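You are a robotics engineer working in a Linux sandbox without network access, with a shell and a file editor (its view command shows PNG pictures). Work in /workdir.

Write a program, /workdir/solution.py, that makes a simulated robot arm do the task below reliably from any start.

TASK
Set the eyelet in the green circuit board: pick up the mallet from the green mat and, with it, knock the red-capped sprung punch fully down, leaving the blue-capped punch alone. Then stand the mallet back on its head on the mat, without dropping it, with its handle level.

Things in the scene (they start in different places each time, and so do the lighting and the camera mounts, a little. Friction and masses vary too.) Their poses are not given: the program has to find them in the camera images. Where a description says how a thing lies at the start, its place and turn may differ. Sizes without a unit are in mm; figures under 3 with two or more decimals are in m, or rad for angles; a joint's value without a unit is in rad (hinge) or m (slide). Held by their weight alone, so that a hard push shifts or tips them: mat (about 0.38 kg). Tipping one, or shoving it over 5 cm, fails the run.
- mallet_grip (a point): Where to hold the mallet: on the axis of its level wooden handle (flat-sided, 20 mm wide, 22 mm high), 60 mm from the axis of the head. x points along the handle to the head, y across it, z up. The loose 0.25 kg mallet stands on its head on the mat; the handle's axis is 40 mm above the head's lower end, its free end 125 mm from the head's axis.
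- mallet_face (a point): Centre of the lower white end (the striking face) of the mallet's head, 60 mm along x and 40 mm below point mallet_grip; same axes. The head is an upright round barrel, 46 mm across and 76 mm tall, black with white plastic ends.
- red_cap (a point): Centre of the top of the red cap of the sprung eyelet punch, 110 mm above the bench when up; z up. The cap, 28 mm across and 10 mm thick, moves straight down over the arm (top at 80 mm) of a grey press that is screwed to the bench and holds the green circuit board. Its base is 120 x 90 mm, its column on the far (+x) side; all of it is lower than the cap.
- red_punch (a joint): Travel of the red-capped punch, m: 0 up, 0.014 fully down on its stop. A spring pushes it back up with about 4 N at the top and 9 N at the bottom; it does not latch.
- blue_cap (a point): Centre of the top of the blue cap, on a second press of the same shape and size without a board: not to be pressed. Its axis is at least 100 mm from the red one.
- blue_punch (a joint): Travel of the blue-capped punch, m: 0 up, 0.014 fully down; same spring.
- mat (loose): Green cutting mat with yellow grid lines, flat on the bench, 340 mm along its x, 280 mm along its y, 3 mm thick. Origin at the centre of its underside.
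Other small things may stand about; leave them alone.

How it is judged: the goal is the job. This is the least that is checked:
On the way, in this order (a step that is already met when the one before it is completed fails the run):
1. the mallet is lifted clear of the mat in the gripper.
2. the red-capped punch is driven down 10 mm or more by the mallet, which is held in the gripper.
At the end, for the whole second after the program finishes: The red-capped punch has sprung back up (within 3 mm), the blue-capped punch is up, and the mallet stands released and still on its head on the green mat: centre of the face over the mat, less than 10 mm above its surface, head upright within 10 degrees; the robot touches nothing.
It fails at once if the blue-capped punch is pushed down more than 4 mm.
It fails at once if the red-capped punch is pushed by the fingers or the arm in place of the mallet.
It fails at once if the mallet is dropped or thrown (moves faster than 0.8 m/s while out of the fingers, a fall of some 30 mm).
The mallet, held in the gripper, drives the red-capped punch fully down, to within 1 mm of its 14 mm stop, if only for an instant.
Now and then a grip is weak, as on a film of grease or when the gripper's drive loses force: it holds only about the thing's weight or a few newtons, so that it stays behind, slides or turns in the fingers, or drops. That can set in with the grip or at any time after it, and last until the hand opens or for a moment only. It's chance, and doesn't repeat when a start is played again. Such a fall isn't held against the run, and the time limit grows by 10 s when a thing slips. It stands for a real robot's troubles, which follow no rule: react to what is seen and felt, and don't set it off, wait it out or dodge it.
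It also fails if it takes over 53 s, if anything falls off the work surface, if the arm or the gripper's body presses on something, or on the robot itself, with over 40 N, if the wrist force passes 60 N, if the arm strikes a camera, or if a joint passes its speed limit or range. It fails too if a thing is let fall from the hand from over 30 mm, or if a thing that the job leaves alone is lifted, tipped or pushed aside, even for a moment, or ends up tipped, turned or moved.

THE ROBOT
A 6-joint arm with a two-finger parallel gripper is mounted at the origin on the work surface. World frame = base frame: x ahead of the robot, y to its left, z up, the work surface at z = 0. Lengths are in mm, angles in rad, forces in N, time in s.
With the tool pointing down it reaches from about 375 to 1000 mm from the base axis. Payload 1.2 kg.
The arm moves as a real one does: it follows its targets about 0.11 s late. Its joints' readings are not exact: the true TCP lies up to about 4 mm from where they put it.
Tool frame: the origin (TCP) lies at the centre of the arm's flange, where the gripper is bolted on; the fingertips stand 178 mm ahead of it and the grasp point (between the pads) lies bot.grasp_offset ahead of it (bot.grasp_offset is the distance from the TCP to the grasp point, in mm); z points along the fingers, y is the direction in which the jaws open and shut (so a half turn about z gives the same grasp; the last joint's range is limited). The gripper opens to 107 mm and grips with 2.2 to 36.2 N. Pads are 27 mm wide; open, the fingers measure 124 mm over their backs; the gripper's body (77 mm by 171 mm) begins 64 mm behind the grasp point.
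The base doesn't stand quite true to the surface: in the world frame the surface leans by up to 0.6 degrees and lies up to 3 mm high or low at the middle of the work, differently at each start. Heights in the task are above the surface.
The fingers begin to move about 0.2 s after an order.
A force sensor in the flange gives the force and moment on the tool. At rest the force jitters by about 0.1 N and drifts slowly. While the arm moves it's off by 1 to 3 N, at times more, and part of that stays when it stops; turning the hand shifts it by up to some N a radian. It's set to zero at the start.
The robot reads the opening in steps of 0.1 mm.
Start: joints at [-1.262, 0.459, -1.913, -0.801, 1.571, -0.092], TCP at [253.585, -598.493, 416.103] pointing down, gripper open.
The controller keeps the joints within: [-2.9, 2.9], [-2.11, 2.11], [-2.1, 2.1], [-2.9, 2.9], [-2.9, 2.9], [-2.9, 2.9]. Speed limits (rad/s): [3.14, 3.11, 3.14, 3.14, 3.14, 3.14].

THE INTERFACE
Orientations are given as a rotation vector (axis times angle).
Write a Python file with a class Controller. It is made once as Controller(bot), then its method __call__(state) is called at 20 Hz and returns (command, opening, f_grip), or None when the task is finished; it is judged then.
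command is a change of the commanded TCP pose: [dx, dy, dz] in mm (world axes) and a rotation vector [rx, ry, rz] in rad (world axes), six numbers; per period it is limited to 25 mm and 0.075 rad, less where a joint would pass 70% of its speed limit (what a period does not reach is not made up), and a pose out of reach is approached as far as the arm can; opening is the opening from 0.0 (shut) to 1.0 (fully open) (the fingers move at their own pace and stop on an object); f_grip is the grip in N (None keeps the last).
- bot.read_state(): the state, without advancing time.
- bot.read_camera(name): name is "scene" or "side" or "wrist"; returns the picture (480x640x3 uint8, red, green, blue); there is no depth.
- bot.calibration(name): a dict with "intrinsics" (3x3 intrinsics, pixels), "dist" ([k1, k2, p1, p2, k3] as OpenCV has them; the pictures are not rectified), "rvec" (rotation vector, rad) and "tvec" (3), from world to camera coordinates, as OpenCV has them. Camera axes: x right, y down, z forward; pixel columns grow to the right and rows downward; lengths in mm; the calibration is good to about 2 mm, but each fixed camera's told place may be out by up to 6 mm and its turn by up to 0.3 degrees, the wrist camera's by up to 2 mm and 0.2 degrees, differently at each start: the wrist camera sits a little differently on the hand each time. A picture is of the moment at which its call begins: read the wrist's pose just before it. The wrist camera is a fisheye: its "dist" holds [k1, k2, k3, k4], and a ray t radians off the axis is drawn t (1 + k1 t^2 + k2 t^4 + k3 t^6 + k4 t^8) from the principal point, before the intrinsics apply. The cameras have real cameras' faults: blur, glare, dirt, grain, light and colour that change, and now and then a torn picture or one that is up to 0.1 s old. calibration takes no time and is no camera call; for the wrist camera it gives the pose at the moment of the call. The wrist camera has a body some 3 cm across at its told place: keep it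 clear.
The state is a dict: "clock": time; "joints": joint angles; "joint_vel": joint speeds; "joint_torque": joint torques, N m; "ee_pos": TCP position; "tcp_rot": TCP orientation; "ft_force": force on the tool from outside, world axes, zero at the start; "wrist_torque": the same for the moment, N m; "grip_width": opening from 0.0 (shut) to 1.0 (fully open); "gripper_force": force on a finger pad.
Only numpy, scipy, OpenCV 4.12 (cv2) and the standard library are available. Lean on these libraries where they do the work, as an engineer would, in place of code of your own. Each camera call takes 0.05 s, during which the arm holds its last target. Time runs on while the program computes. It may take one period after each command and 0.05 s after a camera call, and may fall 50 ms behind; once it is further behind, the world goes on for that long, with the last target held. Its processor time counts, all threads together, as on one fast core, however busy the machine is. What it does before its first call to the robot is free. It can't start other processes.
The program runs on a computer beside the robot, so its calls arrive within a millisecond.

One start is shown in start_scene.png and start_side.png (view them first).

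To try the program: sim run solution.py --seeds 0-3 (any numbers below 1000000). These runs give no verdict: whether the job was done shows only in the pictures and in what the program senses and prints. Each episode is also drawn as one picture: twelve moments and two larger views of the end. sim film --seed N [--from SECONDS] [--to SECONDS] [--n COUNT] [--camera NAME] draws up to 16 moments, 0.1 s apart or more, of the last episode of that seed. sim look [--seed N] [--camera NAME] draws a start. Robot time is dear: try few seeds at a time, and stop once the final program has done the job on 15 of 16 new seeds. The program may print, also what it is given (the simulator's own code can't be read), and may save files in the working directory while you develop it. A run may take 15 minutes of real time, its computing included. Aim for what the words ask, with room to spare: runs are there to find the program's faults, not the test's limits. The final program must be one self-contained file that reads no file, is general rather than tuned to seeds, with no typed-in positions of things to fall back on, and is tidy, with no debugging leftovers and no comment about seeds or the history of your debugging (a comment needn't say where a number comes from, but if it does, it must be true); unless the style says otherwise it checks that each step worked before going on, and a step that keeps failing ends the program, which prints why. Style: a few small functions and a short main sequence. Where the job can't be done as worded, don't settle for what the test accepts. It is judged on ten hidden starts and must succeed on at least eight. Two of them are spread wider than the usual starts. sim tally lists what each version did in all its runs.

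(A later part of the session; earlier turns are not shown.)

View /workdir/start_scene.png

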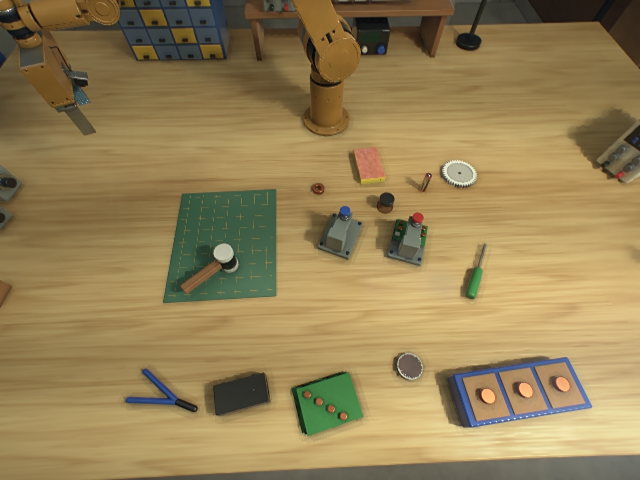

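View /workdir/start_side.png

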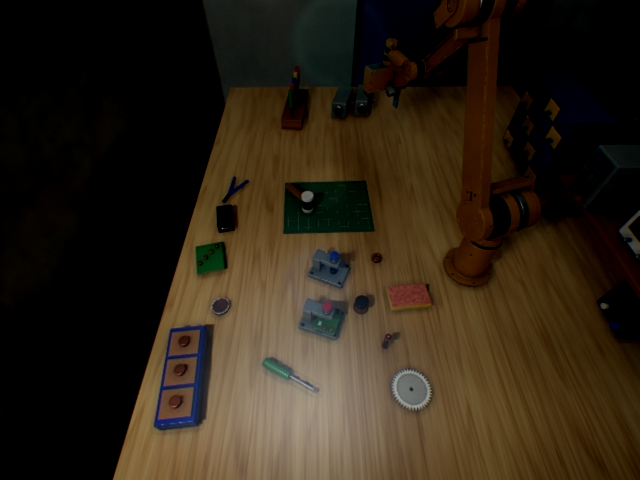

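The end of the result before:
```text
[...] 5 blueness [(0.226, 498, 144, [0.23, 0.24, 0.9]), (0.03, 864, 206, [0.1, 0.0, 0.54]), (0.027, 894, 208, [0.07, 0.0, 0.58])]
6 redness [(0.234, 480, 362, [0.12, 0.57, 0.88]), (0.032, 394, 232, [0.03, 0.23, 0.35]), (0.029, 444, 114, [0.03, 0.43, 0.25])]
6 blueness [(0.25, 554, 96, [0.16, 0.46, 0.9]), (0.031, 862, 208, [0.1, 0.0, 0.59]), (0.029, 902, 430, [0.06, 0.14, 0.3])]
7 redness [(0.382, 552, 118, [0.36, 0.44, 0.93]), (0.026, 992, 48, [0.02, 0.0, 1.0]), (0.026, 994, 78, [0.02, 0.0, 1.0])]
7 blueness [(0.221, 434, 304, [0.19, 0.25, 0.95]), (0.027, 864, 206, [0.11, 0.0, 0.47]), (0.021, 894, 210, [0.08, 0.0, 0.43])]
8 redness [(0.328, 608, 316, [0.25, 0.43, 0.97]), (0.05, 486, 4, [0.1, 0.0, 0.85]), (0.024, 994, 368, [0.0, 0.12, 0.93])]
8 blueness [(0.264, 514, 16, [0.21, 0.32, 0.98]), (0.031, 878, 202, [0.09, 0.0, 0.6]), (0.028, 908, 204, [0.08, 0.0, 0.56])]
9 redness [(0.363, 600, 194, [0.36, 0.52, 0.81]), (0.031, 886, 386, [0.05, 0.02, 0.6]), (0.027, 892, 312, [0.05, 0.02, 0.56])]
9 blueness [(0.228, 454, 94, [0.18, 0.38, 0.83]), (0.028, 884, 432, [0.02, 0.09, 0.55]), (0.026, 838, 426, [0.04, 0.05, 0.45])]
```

```bash
cd /workdir; cat > vis2.py <<'E'
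def redness(rgb):
    r,g,b=chroma(rgb); return np.maximum(r-g-1.5*np.maximum(g-b,0),0)
def blueness(rgb):
    r,g,b=chroma(rgb); return np.maximum(b-np.maximum(r,g),0)
def whiteness(rgb):
    return rgb.min(-1)/255
MID=np.array([600,0,0.]); UP=np.array([0,0,1.])
def peak(score,centre,res):
    _,m,_,ij=cv2.minMaxLoc(score)
    return centre+np.append((np.array(ij)-len(score)//2)*res,0),m
def find_cap(V,f):
    c=MID+CAP_Z*UP;S=[]
    for v in V:
        red=f(v.plan(c,600,2))
        S.append(cv2.dilate(np.maximum(ring_mean(red,0,6)-1.5*ring_mean(red,9,12),0),np.ones((5,5))))
    ch=chroma(V[0].plan(MID+[35,0,80.],600,2))
    grey=ring_mean(np.clip(1-np.ptp(ch,axis=0)/0.25,0,1),0,6)
    return peak(cv2.blur(np.sqrt(S[0]*(S[1]+0.03))*grey,(5,5)),c,2)[0]
def find_mat(v):
    r,g,b=chroma(cv2.blur(v.plan(MID+3*UP,700,2),(3,3)))
    m=cv2.morphologyEx(((g-r>0.02)&(g>b)).astype(np.uint8),cv2.MORPH_CLOSE,np.ones((5,5)))
    c=max(cv2.findContours(m,cv2.RETR_EXTERNAL,cv2.CHAIN_APPROX_SIMPLE)[0],key=cv2.contourArea)
    (x,y),sz,a=cv2.minAreaRect(c)
    return MID+[2*x-700,2*y-700,3],np.array(sz)*2
def find_head(v,c,half,res=2):
    w=whiteness(v.plan(c,half,res))
    return peak(ring_mean(w,0,20/res)-ring_mean(w,26/res,34/res),c,res)
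def fit_disc(v,c,R,f):
    for _ in range(2):
        p=cv2.GaussianBlur(f(v.plan(c,2*R,0.25)),(0,0),2); n=len(p)//2
        pol=cv2.warpPolar(p,(n,72),(n,n),n,cv2.INTER_LINEAR)
        lo=int(n*0.3); rad=(np.argmin(np.gradient(pol,axis=1)[:,lo:int(n*.75)],1)+lo)*0.25
        a=np.arange(72)*2*np.pi/72; P=np.c_[np.cos(a),np.sin(a)]*rad[:,None]
        s=least_squares(lambda q:np.hypot(*(P-q[:2]).T)-q[2],[0,0,R],loss='cauchy',f_scale=0.5)
        c=c+[*s.x[:2],0]
    return c,s.x[2],np.mean(abs(s.fun)<1), v.eye+(c-v.eye)*R/s.x[2]
def find_handle(v,top):
    p=v.plan(top-25*UP,140,1); r,g,b=chroma(cv2.blur(p,(3,3))); f=r-g
    A=np.radians(np.arange(0,360,0.5))[:,None]; d=np.arange(35,120,2.)[None]
    def line(o):
        return cv2.remap(f,(140+d*np.cos(A)-o*np.sin(A)).astype('f4'),(140+d*np.sin(A)+o*np.cos(A)).astype('f4'),cv2.INTER_LINEAR).mean(1)
    s=sum(line(o) for o in (-9,-6,-3,0,3,6,9))/7-sum(line(o) for o in (-17,-14,-11,11,14,17))/6
    return A[s.argmax(),0]+np.pi,s.max()
E
cat > exp1.py <<'E'
import pickle,time
from scipy.optimize import least_squares
def wrap(a): return (a+np.pi)%(2*np.pi)-np.pi
def frame(yaw,pitch=0): return Rot.from_euler('ZY',[yaw,pitch])*Rot.from_rotvec([np.pi,0,0])
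def j1(p): return np.arctan2(p[1],p[0])-np.arcsin(60/np.hypot(*p[:2]))
def dirv(y): return np.array([np.cos(y),np.sin(y),0])
class Controller:
    def __init__(s,bot):
        s.bot=bot;st=bot.read_state();s.st=st
        s.pos=st['ee_pos'].copy();s.rot=Rot.from_rotvec(st['tcp_rot'])
        s.g=s.pos-UP*bot.grasp_offset; s.yaw=st['joints'][0]-st['joints'][5]
        s.open=1.;s.f=36.2;s.log=[];s.pics=[];s.tag=''
        s.gen=s.main()
    def __call__(s,st):
        s.st=st;s.log.append((s.tag,st,s.g.copy()))
        c=next(s.gen,None)
        if c is None:
            f='d/e_%d.pkl'%(time.time()*1000);print(f);pickle.dump((s.log,s.pics),open(f,'wb'))
        return c
    def look(s,n='wrist'):
        st=s.bot.read_state();c=s.bot.calibration(n);I=s.bot.read_camera(n);s.pics.append((s.tag,n,st,c,I));return View(I,c)
    def step(s,g,yaw):
        R=frame(yaw);p=g-R.apply(UP)*s.bot.grasp_offset
        c=np.r_[p-s.pos,(R*s.rot.inv()).as_rotvec()];s.pos,s.rot,s.g,s.yaw=p,R,g,yaw
        return c,s.open,s.f
    def wait(s,t):
        for _ in range(round(t*20)): yield s.step(s.g,s.yaw)
    def move(s,g,yaw=None,v=300):
        yaw=s.yaw if yaw is None else yaw
        cyl=lambda p,y:np.array([np.hypot(*p[:2]),np.arctan2(p[1],p[0]),p[2],y])
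        a,b=cyl(s.g,s.yaw),cyl(g,yaw)
        n=int(20*max(np.linalg.norm(g-s.g)/v,abs(yaw-s.yaw)/0.95,0.3))+1
        for i in range(1,n+1):
            u=i/n;q=a+(b-a)*u*u*(3-2*u)
            yield s.step(np.array([q[0]*np.cos(q[1]),q[0]*np.sin(q[1]),q[2]]),q[3])
    def main(s):
        V=[s.look('scene'),s.look('side')]
        red=find_cap(V,redness);mat,sz=find_mat(V[0])
        top,m=find_head(V[0],mat+76*UP,200);yaw,q=find_handle(V[0],top)
        print(red,mat,sz,top,m,yaw,q)
        s.tag='cap';y=j1(red)
        yield from s.move(red-60*dirv(y)+UP*70+[0,0,50],y); yield from s.move(s.g-50*UP); yield from s.wait(.4)
        v=s.look();f=redness(v.plan(red,40,1));c,m=peak(ring_mean(f,0,13)-ring_mean(f,16,22),red,1)
        o=fit_disc(v,c,14,redness);print('cap',m,o);red=o[0]
        s.tag='hover';y=j1(top)+wrap(yaw-j1(top));sign=1
        if abs(y-j1(top))>2.7: y=j1(top)+wrap(yaw+np.pi-j1(top));sign=-1
        print('sign',sign)
        yield from s.move(top-70*dirv(y)+UP*80,y); yield from s.wait(.4)
        v=s.look();c,m=find_head(v,top,60,1);o=fit_disc(v,c,23,whiteness);top=o[0];yaw,q=find_handle(v,top);print('head',m,o,yaw,q)
        y+=wrap(2*(yaw-y))/2;grip=top-60*dirv(yaw)-36*UP;s.open=0.6
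        yield from s.move(grip+60*UP,y);s.tag='down';yield from s.move(grip,v=120);yield from s.wait(.4)
        v=s.look()
        if sign>0:print('close',fit_disc(v,top,23,whiteness))
        s.tag='close';s.open=0;yield from s.wait(1.2);s.look();print('w',s.st['grip_width']*107,s.st['gripper_force'])
        s.tag='lift';yield from s.move(grip+20*UP,v=60);yield from s.wait(.5);s.look()
        yield from s.move(grip+150*UP,v=150);yield from s.wait(.3);s.look()
        s.tag='carry';y2=j1(red)+np.clip(y-j1(top),-2,2);g=red-sign*60*dirv(y2)+40*UP
        yield from s.move(g+45*UP,y2,200);yield from s.move(g+12*UP,v=80);yield from s.wait(.5);s.look();s.look('scene');s.look('side')
        s.tag='press';f0=s.st['ft_force'][2]
        while s.st['ft_force'][2]-f0<20 and s.g[2]>g[2]-26: yield s.step(s.g-0.5*UP,s.yaw)
        yield from s.wait(.3);s.look();s.look('scene');s.look('side')
        s.tag='back';yield from s.move(g+45*UP,v=100);yield from s.wait(.3);s.look()
        yield from s.move(grip+150*UP,y,200);yield from s.move(grip+15*UP,v=150);yield from s.wait(.4)
        s.tag='place';f0=s.st['ft_force'][2]
        while s.st['ft_force'][2]-f0<4 and s.g[2]>grip[2]-8: yield s.step(s.g-0.5*UP,s.yaw)
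        s.look();s.tag='release';s.open=.6;yield from s.wait(.8);s.look();yield from s.move(grip+100*UP,v=150)
E
cat vis.py vis2.py exp1.py > e1.py; sim run e1.py --seeds 0-3
```

```text
seed 0: ran (28.56 s, 0.06 s of it while the program computed)
  peaks (forces smoothed over 0.04 s; joint_speed as a share of its limit): {'wrist_N': 18.88, 'joint_speed': 0.25}
  printed:
    [610. 282. 110.] [ 582.18237305 -257.722229      3.        ] [279.18161011 340.85446167] [ 616.18237305 -317.722229     79.        ] 0.515647828578949 6.003932626860493 0.106612235
    cap 0.32182079553604126 (array([610.98533039, 279.00520525, 110.        ]), np.float64(13.818451827620041), np.float64(1.0), array([610.71416182, 279.04282864, 107.15226319]))
    sign 1
    head 0.6325572729110718 (array([ 621.33722797, -317.33800287,   79.        ]), np.float64(23.340588833395778), np.float64(1.0), array([ 621.33181137, -317.55142415,   82.29662729])) 6.012659273120465 0.2117821
    close (array([ 621.29369505, -317.18078945,   79.        ]), np.float64(23.608905415629298), np.float64(1.0), array([ 621.6723094 , -317.62507425,   81.84986397]))
    w 19.93471337579618 36.004151701927185
    d/e_1799217135895.pkl
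seed 1: ran (24.92 s, 0.07 s of it while the program computed)
  peaks (forces smoothed over 0.04 s; joint_speed as a share of its limit): {'wrist_N': 1.41, 'joint_speed': 0.33}
  printed:
    [486.  24. 110.] [ 601.11480713 -213.2623291     3.        ] [337.33618164 276.85830688] [ 711.11480713 -125.2623291    79.        ] 0.39756840467453003 6.257005368399671 0.20329972
    cap 0.6339941024780273 (array([482.83127825,  22.08295037, 110.        ]), np.float64(14.84013885548025), np.float64(0.6666666666666666), array([491.66738225,  18.77240951, 125.70174882]))
    sign 1
    head 0.31940266489982605 (array([ 705.67775271, -122.86648123,   79.        ]), np.float64(22.906435814480286), np.float64(0.75), array([ 705.06898476, -122.61509841,   77.82501511])) 6.283185307179586 0.30914658
    close (array([ 705.12817234, -122.53859873,   79.        ]), np.float64(22.769832664528135), np.float64(0.5), array([ 703.56452391, -121.93737568,   77.27242013]))
    w 0.4089171974522293 0.0
    d/e_1799217122103.pkl
seed 2: ran (26.61 s, 0.06 s of it while the program computed)
  peaks (forces smoothed over 0.04 s; joint_speed as a share of its limit): {'wrist_N': 20.74, 'joint_speed': 0.25}
  printed:
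    [582. 266. 110.] [ 606.35461426 -221.06832886    3.        ] [273.68560791 332.45782471] [ 588.35461426 -249.06832886   79.        ] 0.4735371172428131 6.152285613280012 0.14384426
    cap 0.386364609003067 (array([575.66261828, 260.62378619, 110.        ]), np.float64(13.581998153086598), np.float64(1.0), array([574.27240028, 260.4016224 , 103.145473  ]))
    sign 1
    head 0.5966430306434631 (array([ 584.50398048, -256.00119874,   79.        ]), np.float64(22.651613855251245), np.float64(0.8888888888888888), array([ 583.77757096, -256.00744484,   75.37490317])) 6.161012259539984 0.23730335
    close (array([ 584.79818264, -255.64796106,   79.        ]), np.float64(22.495034868421673), np.float64(0.8194444444444444), array([ 583.48744284, -255.4109321 ,   76.29160492]))
    w 36.59808917197453 30.784302055835724
    d/e_1799217137732.pkl
seed 3: ran (29.92 s, 0.07 s of it while the program computed)
  peaks (forces smoothed over 0.04 s; joint_speed as a share of its limit): {'wrist_N': 1.26, 'joint_speed': 0.66}
  printed:
    [652. 274. 110.] [ 448.56018066 -232.00878906    3.        ] [330.41390991 273.10534668] [ 434.56018066 -224.00878906   79.        ] 0.4058513343334198 8.281587300713094 0.087993756
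    cap 0.5313712358474731 (array([651.04569988, 273.59847977, 110.        ]), np.float64(13.70561474179635), np.float64(1.0), array([650.56371504, 273.73186001, 105.3454602 ]))
    sign 1
    head 0.4066240191459656 (array([ 427.82571395, -226.97773512,   79.        ]), np.float64(22.40484518469164), np.float64(0.875), array([ 425.97448359, -226.94970003,   72.62115238])) 8.194320838113377 0.36662987
    close (array([ 429.05887236, -226.99976598,   79.        ]), np.float64(22.238562692067394), np.float64(0.8611111111111112), array([ 426.13970774, -226.63852259,   74.53273593]))
    w 0.4089171974522293 0.0
    d/e_1799217134871.pkl
seed 0 drawn, picture: /workdir/pics/film_14_0.png
seed 1 drawn, picture: /workdir/pics/film_14_1.png
seed 2 drawn, picture: /workdir/pics/film_14_2.png
seed 3 drawn, picture: /workdir/pics/film_14_3.png
4 run
```

```bash
cd /workdir; cat > show.py <<'E'
import pickle,sys,cv2,numpy as np
from scipy.spatial.transform import Rotation as Rot
np.set_printoptions(precision=2,suppress=True,linewidth=200)
log,pics=pickle.load(open(sys.argv[1],'rb'))[:2]
o=[]
for tag,n,st,c,I in pics:
    if n!='wrist':continue
    I=I[...,::-1].copy();cv2.putText(I,f"{tag} {st['clock']:.1f}",(5,25),0,0.8,(0,255,255),2);o.append(I)
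a=int(sys.argv[2]) if len(sys.argv)>2 else 0
o=o[a:a+12]
while len(o)%3:o.append(o[0]*0)
cv2.imwrite('m.png',np.vstack([np.hstack(o[i:i+3]) for i in range(0,len(o),3)]))
for i,(tag,st,g) in enumerate(log):
    if i+1==len(log) or log[i+1][0]!=tag: print(tag,round(st['clock'],2),g,st['ee_pos']-[0,0,166.1],st['tcp_rot'],st['joints'],st['grip_width']*107)
E
python3 show.py d/e_1799217122103.pkl
```

View /workdir/m.png

View /workdir/pics/film_14_0.png

```text
 0.0 [ 253.57 -598.47  249.89] [ 253.57 -598.47  249.89] [-2.62  1.73  0.  ] [-1.26  0.46 -1.91 -0.8   1.57 -0.09] 107.03407643312103
cap 3.12 [426.17  28.45 180.  ] [564.14 -18.16 249.75] [-3.13  0.12  0.16] [-0.14  0.32 -2.1  -0.74  1.56 -0.06] 107.03407643312103
hover 4.87 [ 645.68 -122.87  103.  ] [ 782.94 -169.5   185.19] [ 3.13 -0.01 -0.17] [-0.29  0.75 -1.49 -0.57  1.54 -0.28] 84.23694267515924
down 5.82 [ 645.68 -122.87   43.  ] [ 783.92 -169.39  112.35] [ 3.13  0.   -0.17] [-0.29  0.85 -1.53 -0.71  1.54 -0.28] 64.2
close 7.07 [ 645.68 -122.87   43.  ] [ 783.94 -169.4   112.41] [ 3.13  0.   -0.16] [-0.29  0.85 -1.53 -0.71  1.54 -0.28] 0.4089171974522293
lift 9.22 [ 645.68 -122.87  193.  ] [ 783.79 -169.35  262.23] [ 3.13  0.   -0.17] [-0.29  0.67 -1.42 -0.42  1.54 -0.28] 0.4089171974522293
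carry 11.52 [423.77  11.49 162.  ] [570.54 -35.59 234.81] [ 3.11  0.28 -0.17] [-0.16  0.35 -2.1  -0.78  1.53 -0.34] 0.4089171974522293
press 15.77 [423.77  11.49 124.  ] [583.17 -36.35 201.09] [ 3.11  0.28 -0.19] [-0.16  0.43 -2.1  -0.85  1.53 -0.34] 0.4089171974522293
back 19.67 [ 645.68 -122.87   58.  ] [ 805.09 -170.52  135.31] [-3.14  0.    0.19] [-0.28  0.84 -1.45 -0.6   1.54 -0.28] 0.4089171974522293
place 21.97 [ 645.68 -122.87   35.  ] [ 805.03 -170.7   113.14] [-3.13  0.    0.19] [-0.28  0.87 -1.46 -0.64  1.54 -0.28] 0.4089171974522293
release 23.62 [ 645.68 -122.87  143.  ] [ 804.91 -170.66  217.1 ] [ 3.14 -0.   -0.18] [-0.28  0.75 -1.39 -0.46  1.54 -0.28] 64.2
```

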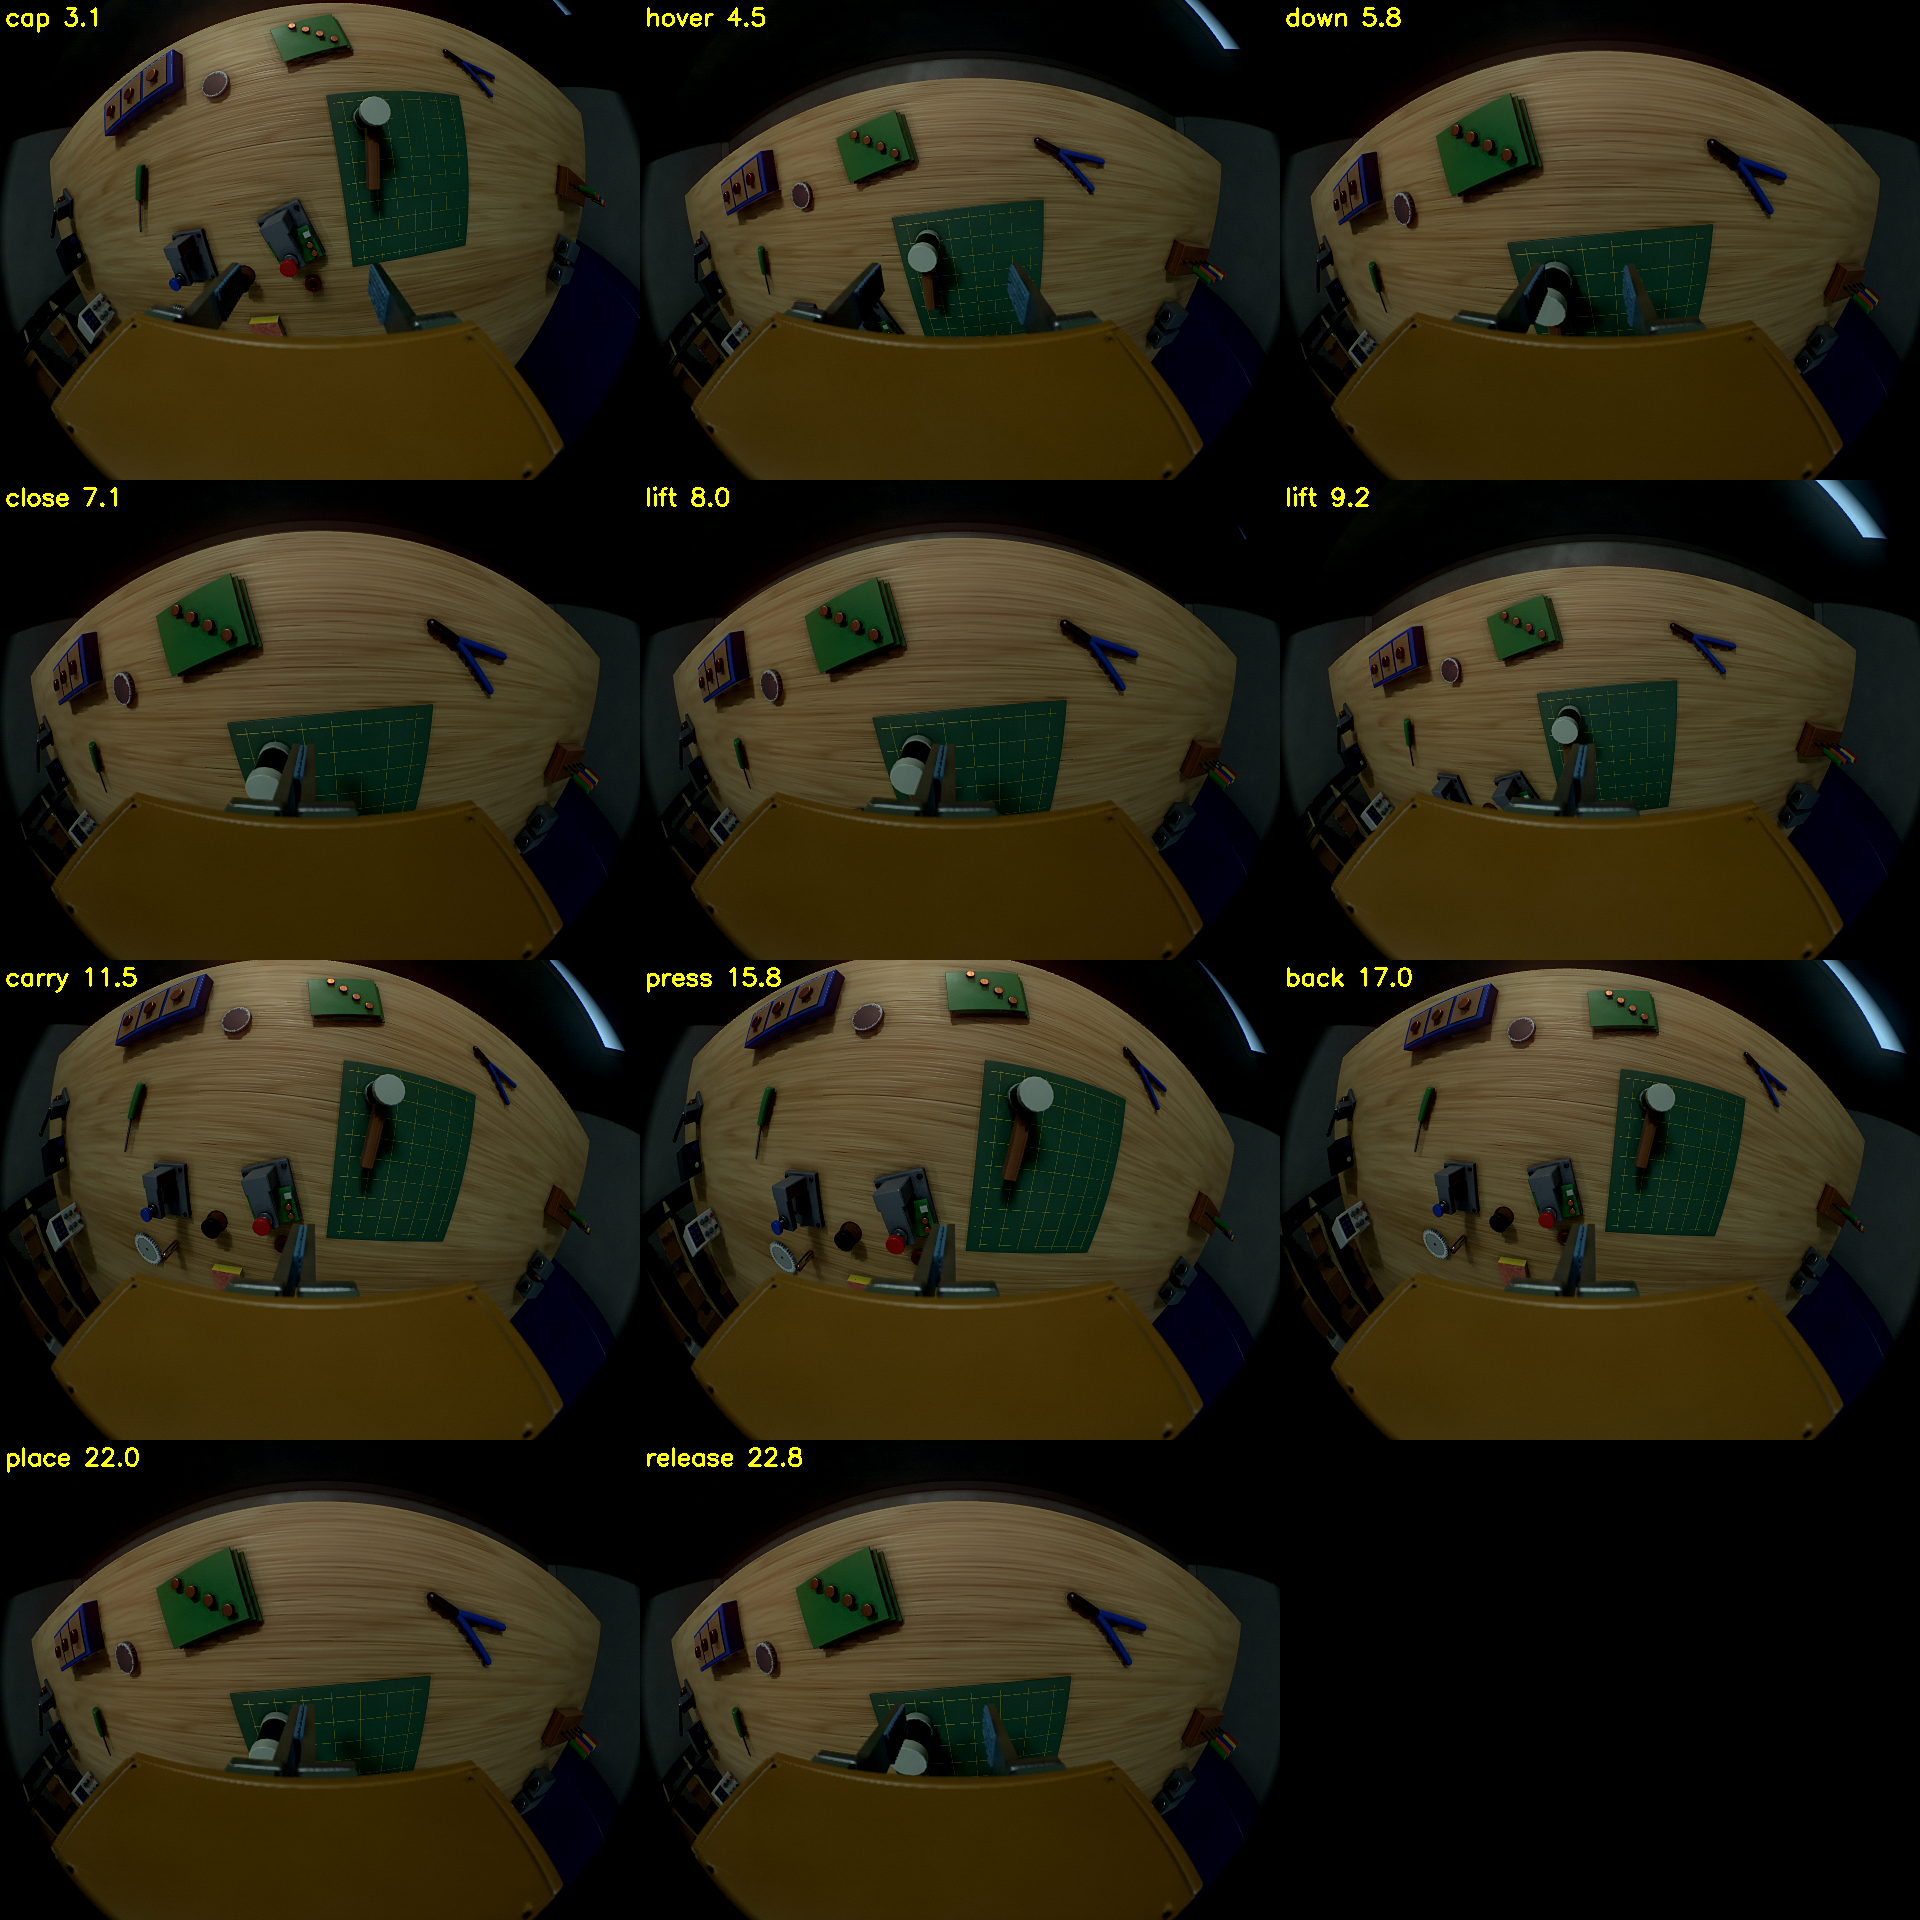

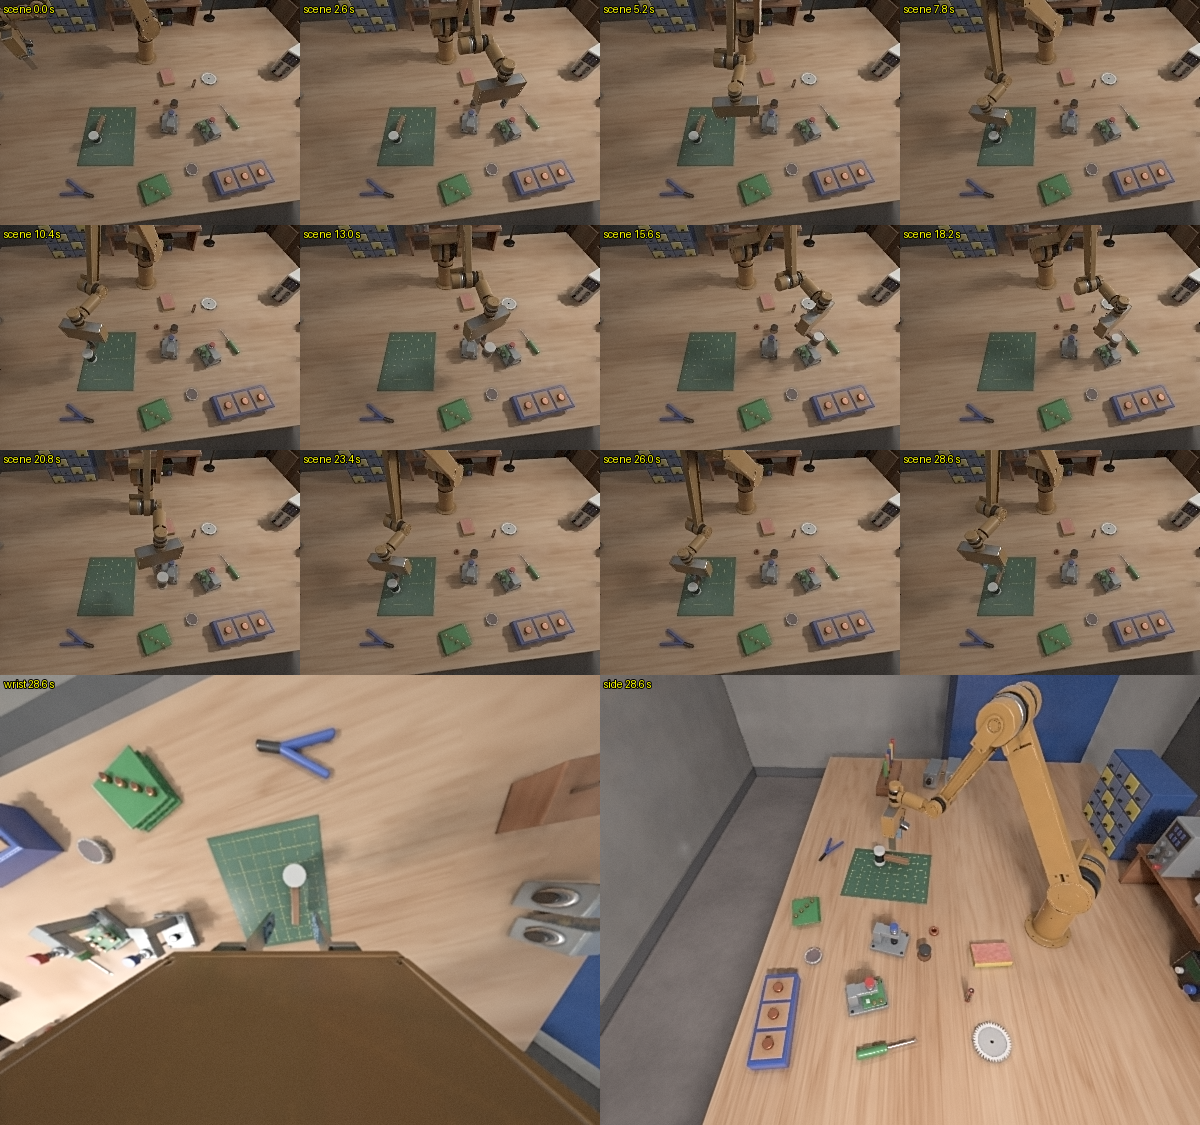

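```bash
cd /workdir; cat > kin.py <<'E'
import pickle,glob,numpy as np
from scipy.optimize import least_squares
from scipy.spatial.transform import Rotation as Rot
np.set_printoptions(precision=3,suppress=True,linewidth=200)
S=[s for f in glob.glob('d/e_*') for _,s,_ in pickle.load(open(f,'rb'))[0]]
Q=np.array([s['joints'] for s in S]);P=np.array([s['ee_pos'] for s in S]);Z=Rot.from_rotvec([s['tcp_rot'] for s in S]).apply([0,0,1])
print(Q.min(0),Q.max(0))
c,s=np.cos(Q[:,0]),np.sin(Q[:,0])
r=P[:,0]*c+P[:,1]*s;l=-P[:,0]*s+P[:,1]*c
zr=Z[:,0]*c+Z[:,1]*s;zl=-Z[:,0]*s+Z[:,1]*c
a2=Q[:,1];a3=a2-Q[:,2];a4=a3+Q[:,3]
print(np.c_[a4,zr,zl,Q[:,4],l][::200])
o=np.zeros_like(r);e=o+1
A=np.r_[np.c_[e,o,np.sin(a2),np.sin(a3),np.sin(a4),zr,np.cos(a3),np.cos(a4)],np.c_[o,e,np.cos(a2),np.cos(a3),np.cos(a4),Z[:,2],-np.sin(a3),-np.sin(a4)]]
x=np.linalg.lstsq(A,np.r_[r,P[:,2]],rcond=1e-5)[0];print(x,abs(A@x-np.r_[r,P[:,2]]).max())
print(np.linalg.lstsq(np.c_[e,zl],l)[0])
log,pics=pickle.load(open('d/e_1799217135895.pkl','rb'))
for i,(tag,st,g) in enumerate(log):
    if tag in('press','place') and i%2==0 or i%6==0 and tag not in ('cap','hover'):
        R=Rot.from_rotvec(st['tcp_rot']).inv()
        print(tag,round(st['clock'],2),round(g[2],1),round(st['ee_pos'][2]-166.1,1),st['ft_force'],R.apply(st['wrist_torque']),round(st['grip_width']*107,1),round(st['gripper_force'],1))
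E
python3 kin.py;python3 show.py d/e_1799217135895.pkl >/dev/null
```

View /workdir/m.png

```text
[-1.262  0.224 -2.102 -1.316  1.532 -2.627] [ 0.343  0.874 -1.335 -0.346  1.572  0.003]
[[ 1.571 -0.001  0.     1.571 59.96 ]
 [ 1.67  -0.099 -0.037  1.533 58.457]
 [ 1.686 -0.115 -0.032  1.539 58.676]
 [ 1.594 -0.023 -0.008  1.562 59.623]
 [ 1.6   -0.03  -0.01   1.561 59.566]
 [ 1.569  0.002  0.     1.571 59.961]
 [ 1.62  -0.049 -0.006  1.565 59.708]
 [ 1.61  -0.04  -0.021  1.55  59.111]
 [ 1.57   0.001 -0.     1.571 59.96 ]
 [ 1.57   0.001  0.     1.571 59.965]
 [ 1.567  0.004  0.     1.571 59.967]]
[ -0.   263.58 518.4  379.15 153.79  40.19  -0.     0.  ] 9.663381206337363e-13
[59.96 40.19]
 0.0 249.9 249.9 [0. 0. 0.] [ 0.001  0.001 -0.001] 107.0 0.0
down 6.86 92.0 98.1 [-4.713 -0.511 -0.049] [-0.047 -0.142 -0.059] 65.4 0.0
down 7.16 48.2 62.7 [-3.902 -0.157  1.054] [-0.079 -0.116 -0.034] 64.2 0.0
down 7.46 43.0 42.8 [-4.466 -1.214 -0.36 ] [-0.08  -0.102 -0.032] 64.2 0.0
close 7.81 43.0 43.7 [-3.792 -0.551 -0.642] [-0.033 -0.104 -0.018] 64.2 0.0
close 8.11 43.0 43.7 [-3.531 -0.364 -0.554] [-0.045 -0.115 -0.034] 31.1 0.0
close 8.41 43.0 43.6 [-5.793 -0.373  2.801] [-0.018 -0.341 -0.06 ] 19.9 36.0
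close 8.71 43.0 43.5 [-5.89   0.159  5.046] [ 0.121 -0.366 -0.087] 19.9 36.0
lift 9.06 47.0 43.5 [-4.478 -0.545  2.915] [ 0.032 -0.006 -0.053] 19.9 36.0
lift 9.36 63.0 61.3 [-3.741 -0.11  -2.74 ] [-0.034 -0.248 -0.024] 19.9 36.0
lift 9.66 63.0 63.3 [-4.866 -1.84  -3.164] [-0.103 -0.291 -0.046] 19.9 36.0
lift 10.01 72.6 63.6 [-5.46  -1.274 -4.586] [-0.101 -0.306 -0.039] 19.9 36.0
lift 10.31 128.0 107.1 [-4.871 -1.831 -3.01 ] [-0.083 -0.286 -0.018] 19.9 36.0
lift 10.61 183.4 170.1 [-3.931 -1.771 -2.577] [-0.051 -0.245 -0.016] 19.9 36.0
lift 10.91 193.0 194.2 [-4.123 -0.732 -3.071] [-0.037 -0.319 -0.038] 19.9 36.0
carry 11.26 193.0 192.6 [-5.645 -2.077 -3.128] [-0.14  -0.301 -0.038] 19.9 36.0
carry 11.56 193.1 192.5 [-5.535 -1.825 -2.679] [-0.109 -0.298 -0.042] 19.9 36.0
carry 11.86 193.4 193.3 [-6.08  -2.429 -2.614] [-0.083 -0.284 -0.03 ] 19.9 36.0
carry 12.16 193.7 193.6 [-5.67  -1.853 -3.706] [-0.083 -0.34  -0.048] 19.9 36.0
carry 12.46 194.0 193.9 [-6.689 -2.284 -2.119] [-0.065 -0.335 -0.058] 19.9 36.0
carry 12.76 194.3 194.3 [-6.193 -3.16  -2.61 ] [-0.034 -0.322 -0.062] 19.9 36.0
carry 13.06 194.6 194.6 [-5.792 -3.583 -2.166] [-0.016 -0.351 -0.083] 19.9 36.0
carry 13.36 194.8 194.9 [-5.5   -4.709 -2.986] [-0.005 -0.384 -0.058] 19.9 36.0
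carry 13.66 195.0 195.0 [-6.562 -4.655 -2.801] [ 0.042 -0.387 -0.082] 19.9 36.0
carry 13.96 190.8 195.1 [-7.916 -4.87  -2.075] [ 0.049 -0.426 -0.071] 19.9 36.0
carry 14.26 163.1 170.3 [-6.537 -5.068 -3.664] [ 0.02  -0.408 -0.093] 19.9 36.0
carry 14.56 162.0 161.3 [-6.703 -5.627 -2.798] [-0.013 -0.445 -0.082] 19.9 36.0
press 15.01 161.5 162.2 [-6.514 -5.127 -3.264] [-0.007 -0.394 -0.061] 19.9 36.0
press 15.11 160.5 162.4 [-6.585 -5.123 -2.816] [-0.001 -0.425 -0.067] 19.9 36.0
press 15.21 159.5 161.8 [-6.766 -5.569 -2.327] [-0.014 -0.426 -0.09 ] 19.9 36.0
press 15.31 158.5 160.3 [-6.363 -5.584 -2.98 ] [-0.031 -0.413 -0.087] 19.9 36.0
press 15.41 157.5 158.9 [-6.65  -5.498 -2.95 ] [-0.014 -0.411 -0.085] 19.9 36.0
press 15.51 156.5 157.7 [-6.793 -5.345 -2.949] [-0.001 -0.422 -0.084] 19.9 36.0
press 15.61 155.5 156.6 [-5.979 -5.306 -2.747] [-0.021 -0.401 -0.076] 19.9 36.0
press 15.71 154.5 155.6 [-5.186 -4.512 -2.302] [-0.007 -0.361 -0.066] 19.9 36.0
press 15.81 153.5 154.6 [-6.186 -4.978 -2.965] [-0.004 -0.388 -0.064] 19.9 36.0
press 15.91 152.5 153.9 [-7.287 -4.402 -0.509] [ 0.062 -0.364 -0.086] 19.9 36.0
press 16.01 151.5 153.5 [-7.373 -4.629  1.71 ] [ 0.085 -0.324 -0.101] 19.9 36.0
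press 16.11 150.5 152.6 [-6.912 -4.9    1.699] [ 0.047 -0.202 -0.075] 19.9 36.0
press 16.21 149.5 151.4 [-6.387 -5.18   1.876] [ 0.025 -0.109 -0.066] 19.9 36.0
press 16.31 148.5 150.3 [-6.408 -5.214  2.749] [ 0.02  -0.022 -0.065] 19.9 36.0
press 16.41 147.5 149.2 [-5.991 -4.757  2.802] [-0.015  0.102 -0.074] 19.9 36.0
press 16.51 146.5 148.2 [-4.68  -3.983  2.868] [-0.012  0.246 -0.053] 19.9 36.0
press 16.61 145.5 147.2 [-4.726 -3.992  3.163] [-0.011  0.261 -0.051] 19.9 36.0
press 16.71 144.5 146.1 [-5.157 -3.735  3.695] [-0.009  0.293 -0.057] 19.9 36.0
press 16.81 143.5 145.1 [-4.905 -4.121  3.676] [-0.065  0.337 -0.02 ] 19.9 36.0
press 16.91 142.5 144.0 [-4.054 -4.872  4.566] [-0.093  0.364 -0.043] 19.9 36.0
press 17.01 141.5 143.0 [-4.3   -5.218  5.12 ] [-0.065  0.429 -0.047] 19.9 36.0
press 17.11 140.5 142.0 [-4.56  -4.096  6.271] [-0.027  0.424 -0.034] 19.9 36.0
press 17.21 139.5 141.1 [-4.879 -4.184  5.435] [ 0.003  0.369 -0.044] 19.9 36.0
press 17.31 138.5 140.1 [-5.605 -4.613  5.797] [-0.019  0.332 -0.059] 19.9 36.0
press 17.41 137.5 139.2 [-8.335 -5.545 10.784] [ 0.291  0.027 -0.137] 19.9 36.2
press 17.51 136.5 139.1 [-10.655  -8.275  14.189] [ 0.209 -0.479 -0.148] 19.9 36.2
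press 17.61 135.5 138.7 [-11.049  -6.716  14.266] [ 0.292 -0.462 -0.17 ] 19.9 36.2
press 17.71 134.5 137.7 [-11.721  -7.541  15.561] [ 0.181 -0.613 -0.136] 19.9 36.2
press 17.81 133.5 136.7 [-11.695  -7.592  16.31 ] [ 0.145 -0.724 -0.093] 19.9 36.2
press 17.91 132.5 135.6 [-11.524  -8.107  16.132] [ 0.085 -0.809 -0.106] 19.9 36.2
press 18.01 132.0 134.6 [-11.509  -8.781  17.162] [ 0.049 -0.885 -0.096] 19.9 36.2
press 18.11 132.0 133.8 [-12.005  -9.217  17.342] [ 0.032 -1.043 -0.082] 19.9 36.2
press 18.21 132.0 133.8 [-12.254  -9.155  17.33 ] [ 0.031 -1.07  -0.074] 19.9 36.2
back 18.46 133.1 133.8 [-12.047  -9.266  17.335] [ 0.018 -1.079 -0.082] 19.9 36.2
back 18.76 167.1 150.0 [-5.063 -4.452 -1.969] [-0.039 -0.3   -0.071] 19.9 36.2
back 19.06 195.0 188.5 [-6.293 -5.501 -2.513] [-0.036 -0.357 -0.074] 19.9 36.2
back 19.36 195.0 194.3 [-7.359 -5.035 -4.039] [ 0.005 -0.418 -0.091] 19.9 36.2
back 19.71 194.9 194.9 [-6.697 -4.511 -2.889] [ 0.035 -0.375 -0.073] 19.9 36.2
back 20.01 194.8 195.0 [-6.508 -3.866 -3.791] [ 0.009 -0.373 -0.087] 19.9 36.2
back 20.31 194.5 194.7 [-5.97  -3.307 -3.538] [-0.026 -0.358 -0.07 ] 19.9 36.2
back 20.61 194.2 194.4 [-4.987 -2.965 -3.952] [-0.016 -0.338 -0.079] 19.9 36.2
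back 20.91 193.9 194.1 [-5.68  -3.051 -4.386] [-0.058 -0.323 -0.063] 19.9 36.2
back 21.21 193.6 193.7 [-4.512 -2.475 -1.547] [-0.023 -0.292 -0.046] 19.9 36.2
back 21.51 193.3 193.4 [-5.778 -0.845 -3.909] [-0.072 -0.293 -0.034] 19.9 36.2
back 21.81 193.1 193.2 [-4.119 -1.047 -3.174] [-0.106 -0.272 -0.038] 19.9 36.2
back 22.11 193.0 193.1 [-4.676 -1.61  -3.067] [-0.134 -0.29  -0.023] 19.9 36.2
back 22.41 169.9 184.9 [-3.972 -1.051 -2.031] [-0.052 -0.241 -0.024] 19.9 36.2
back 22.71 109.6 130.4 [-3.904 -0.902 -2.327] [-0.063 -0.27  -0.037] 19.9 36.2
back 23.01 62.2 72.0 [-5.914 -0.122 -3.064] [-0.06  -0.311 -0.027] 19.9 36.2
back 23.31 58.0 57.7 [-4.849 -0.239 -2.98 ] [-0.037 -0.286 -0.045] 19.9 36.2
place 23.61 57.0 58.7 [-4.722 -0.902 -3.16 ] [-0.065 -0.278 -0.038] 19.9 36.2
place 23.71 56.0 58.4 [-5.23  -1.367 -2.601] [-0.108 -0.303 -0.047] 19.9 36.2
place 23.81 55.0 57.0 [-4.379 -0.779 -2.895] [-0.072 -0.286 -0.025] 19.9 36.2
place 23.91 54.0 55.5 [-4.484 -0.865 -3.132] [-0.051 -0.302 -0.043] 19.9 36.2
place 24.01 53.0 54.2 [-4.893 -0.94  -3.137] [-0.07  -0.274 -0.035] 19.9 36.2
place 24.11 52.0 53.1 [-4.173 -0.748 -3.002] [-0.057 -0.269 -0.021] 19.9 36.2
place 24.21 51.0 52.1 [-4.092 -1.067 -2.763] [-0.078 -0.256 -0.033] 19.9 36.2
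place 24.31 50.0 51.1 [-4.273 -1.613 -2.632] [-0.064 -0.258 -0.008] 19.9 36.2
place 24.41 49.0 50.1 [-4.588 -1.358 -2.116] [-0.066 -0.255 -0.039] 19.9 36.2
place 24.51 48.0 49.1 [-5.126 -0.939 -2.377] [-0.054 -0.316 -0.044] 19.9 36.2
place 24.61 47.0 48.0 [-4.337 -0.166 -2.203] [-0.037 -0.289 -0.037] 19.9 36.2
place 24.71 46.0 47.0 [-5.384 -0.619 -2.526] [-0.038 -0.307 -0.05 ] 19.9 36.2
place 24.81 45.0 46.0 [-5.429 -0.283 -2.51 ] [-0.049 -0.31  -0.04 ] 19.9 36.2
place 24.91 44.0 45.0 [-5.342 -0.584 -2.508] [-0.047 -0.319 -0.027] 19.9 36.2
place 25.01 43.0 44.0 [-4.69  -1.35  -2.664] [-0.056 -0.269 -0.026] 19.9 36.2
place 25.11 42.0 43.0 [-4.423 -0.843 -3.279] [-0.066 -0.282 -0.031] 19.9 36.2
place 25.21 41.0 42.0 [-4.785 -0.724 -2.846] [-0.06  -0.297 -0.022] 19.9 36.2
place 25.31 40.0 41.0 [-4.698 -0.711 -2.374] [-0.045 -0.286 -0.026] 19.9 36.2
place 25.41 39.0 40.0 [-4.088 -0.571 -2.666] [-0.059 -0.258 -0.039] 19.9 36.2
place 25.51 38.0 39.1 [-5.115 -0.927 -0.869] [-0.035 -0.343 -0.036] 19.9 36.2
place 25.61 37.0 38.8 [-5.401 -0.445  2.626] [ 0.001 -0.359 -0.065] 19.9 36.2
release 25.76 37.0 38.6 [-6.936  0.464  7.156] [ 0.102 -0.451 -0.07 ] 19.9 36.2
release 26.06 37.0 37.3 [-4.566 -1.056  1.295] [-0.054 -0.114 -0.026] 53.0 0.0
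release 26.36 37.0 37.1 [-4.546 -1.349  0.328] [-0.065 -0.129 -0.039] 64.2 0.0
release 26.71 55.6 40.6 [-4.699 -0.714 -1.502] [-0.061 -0.12  -0.044] 64.2 0.0
release 27.01 115.5 95.7 [-4.775 -1.949 -0.22 ] [-0.072 -0.119 -0.052] 64.2 0.0
```

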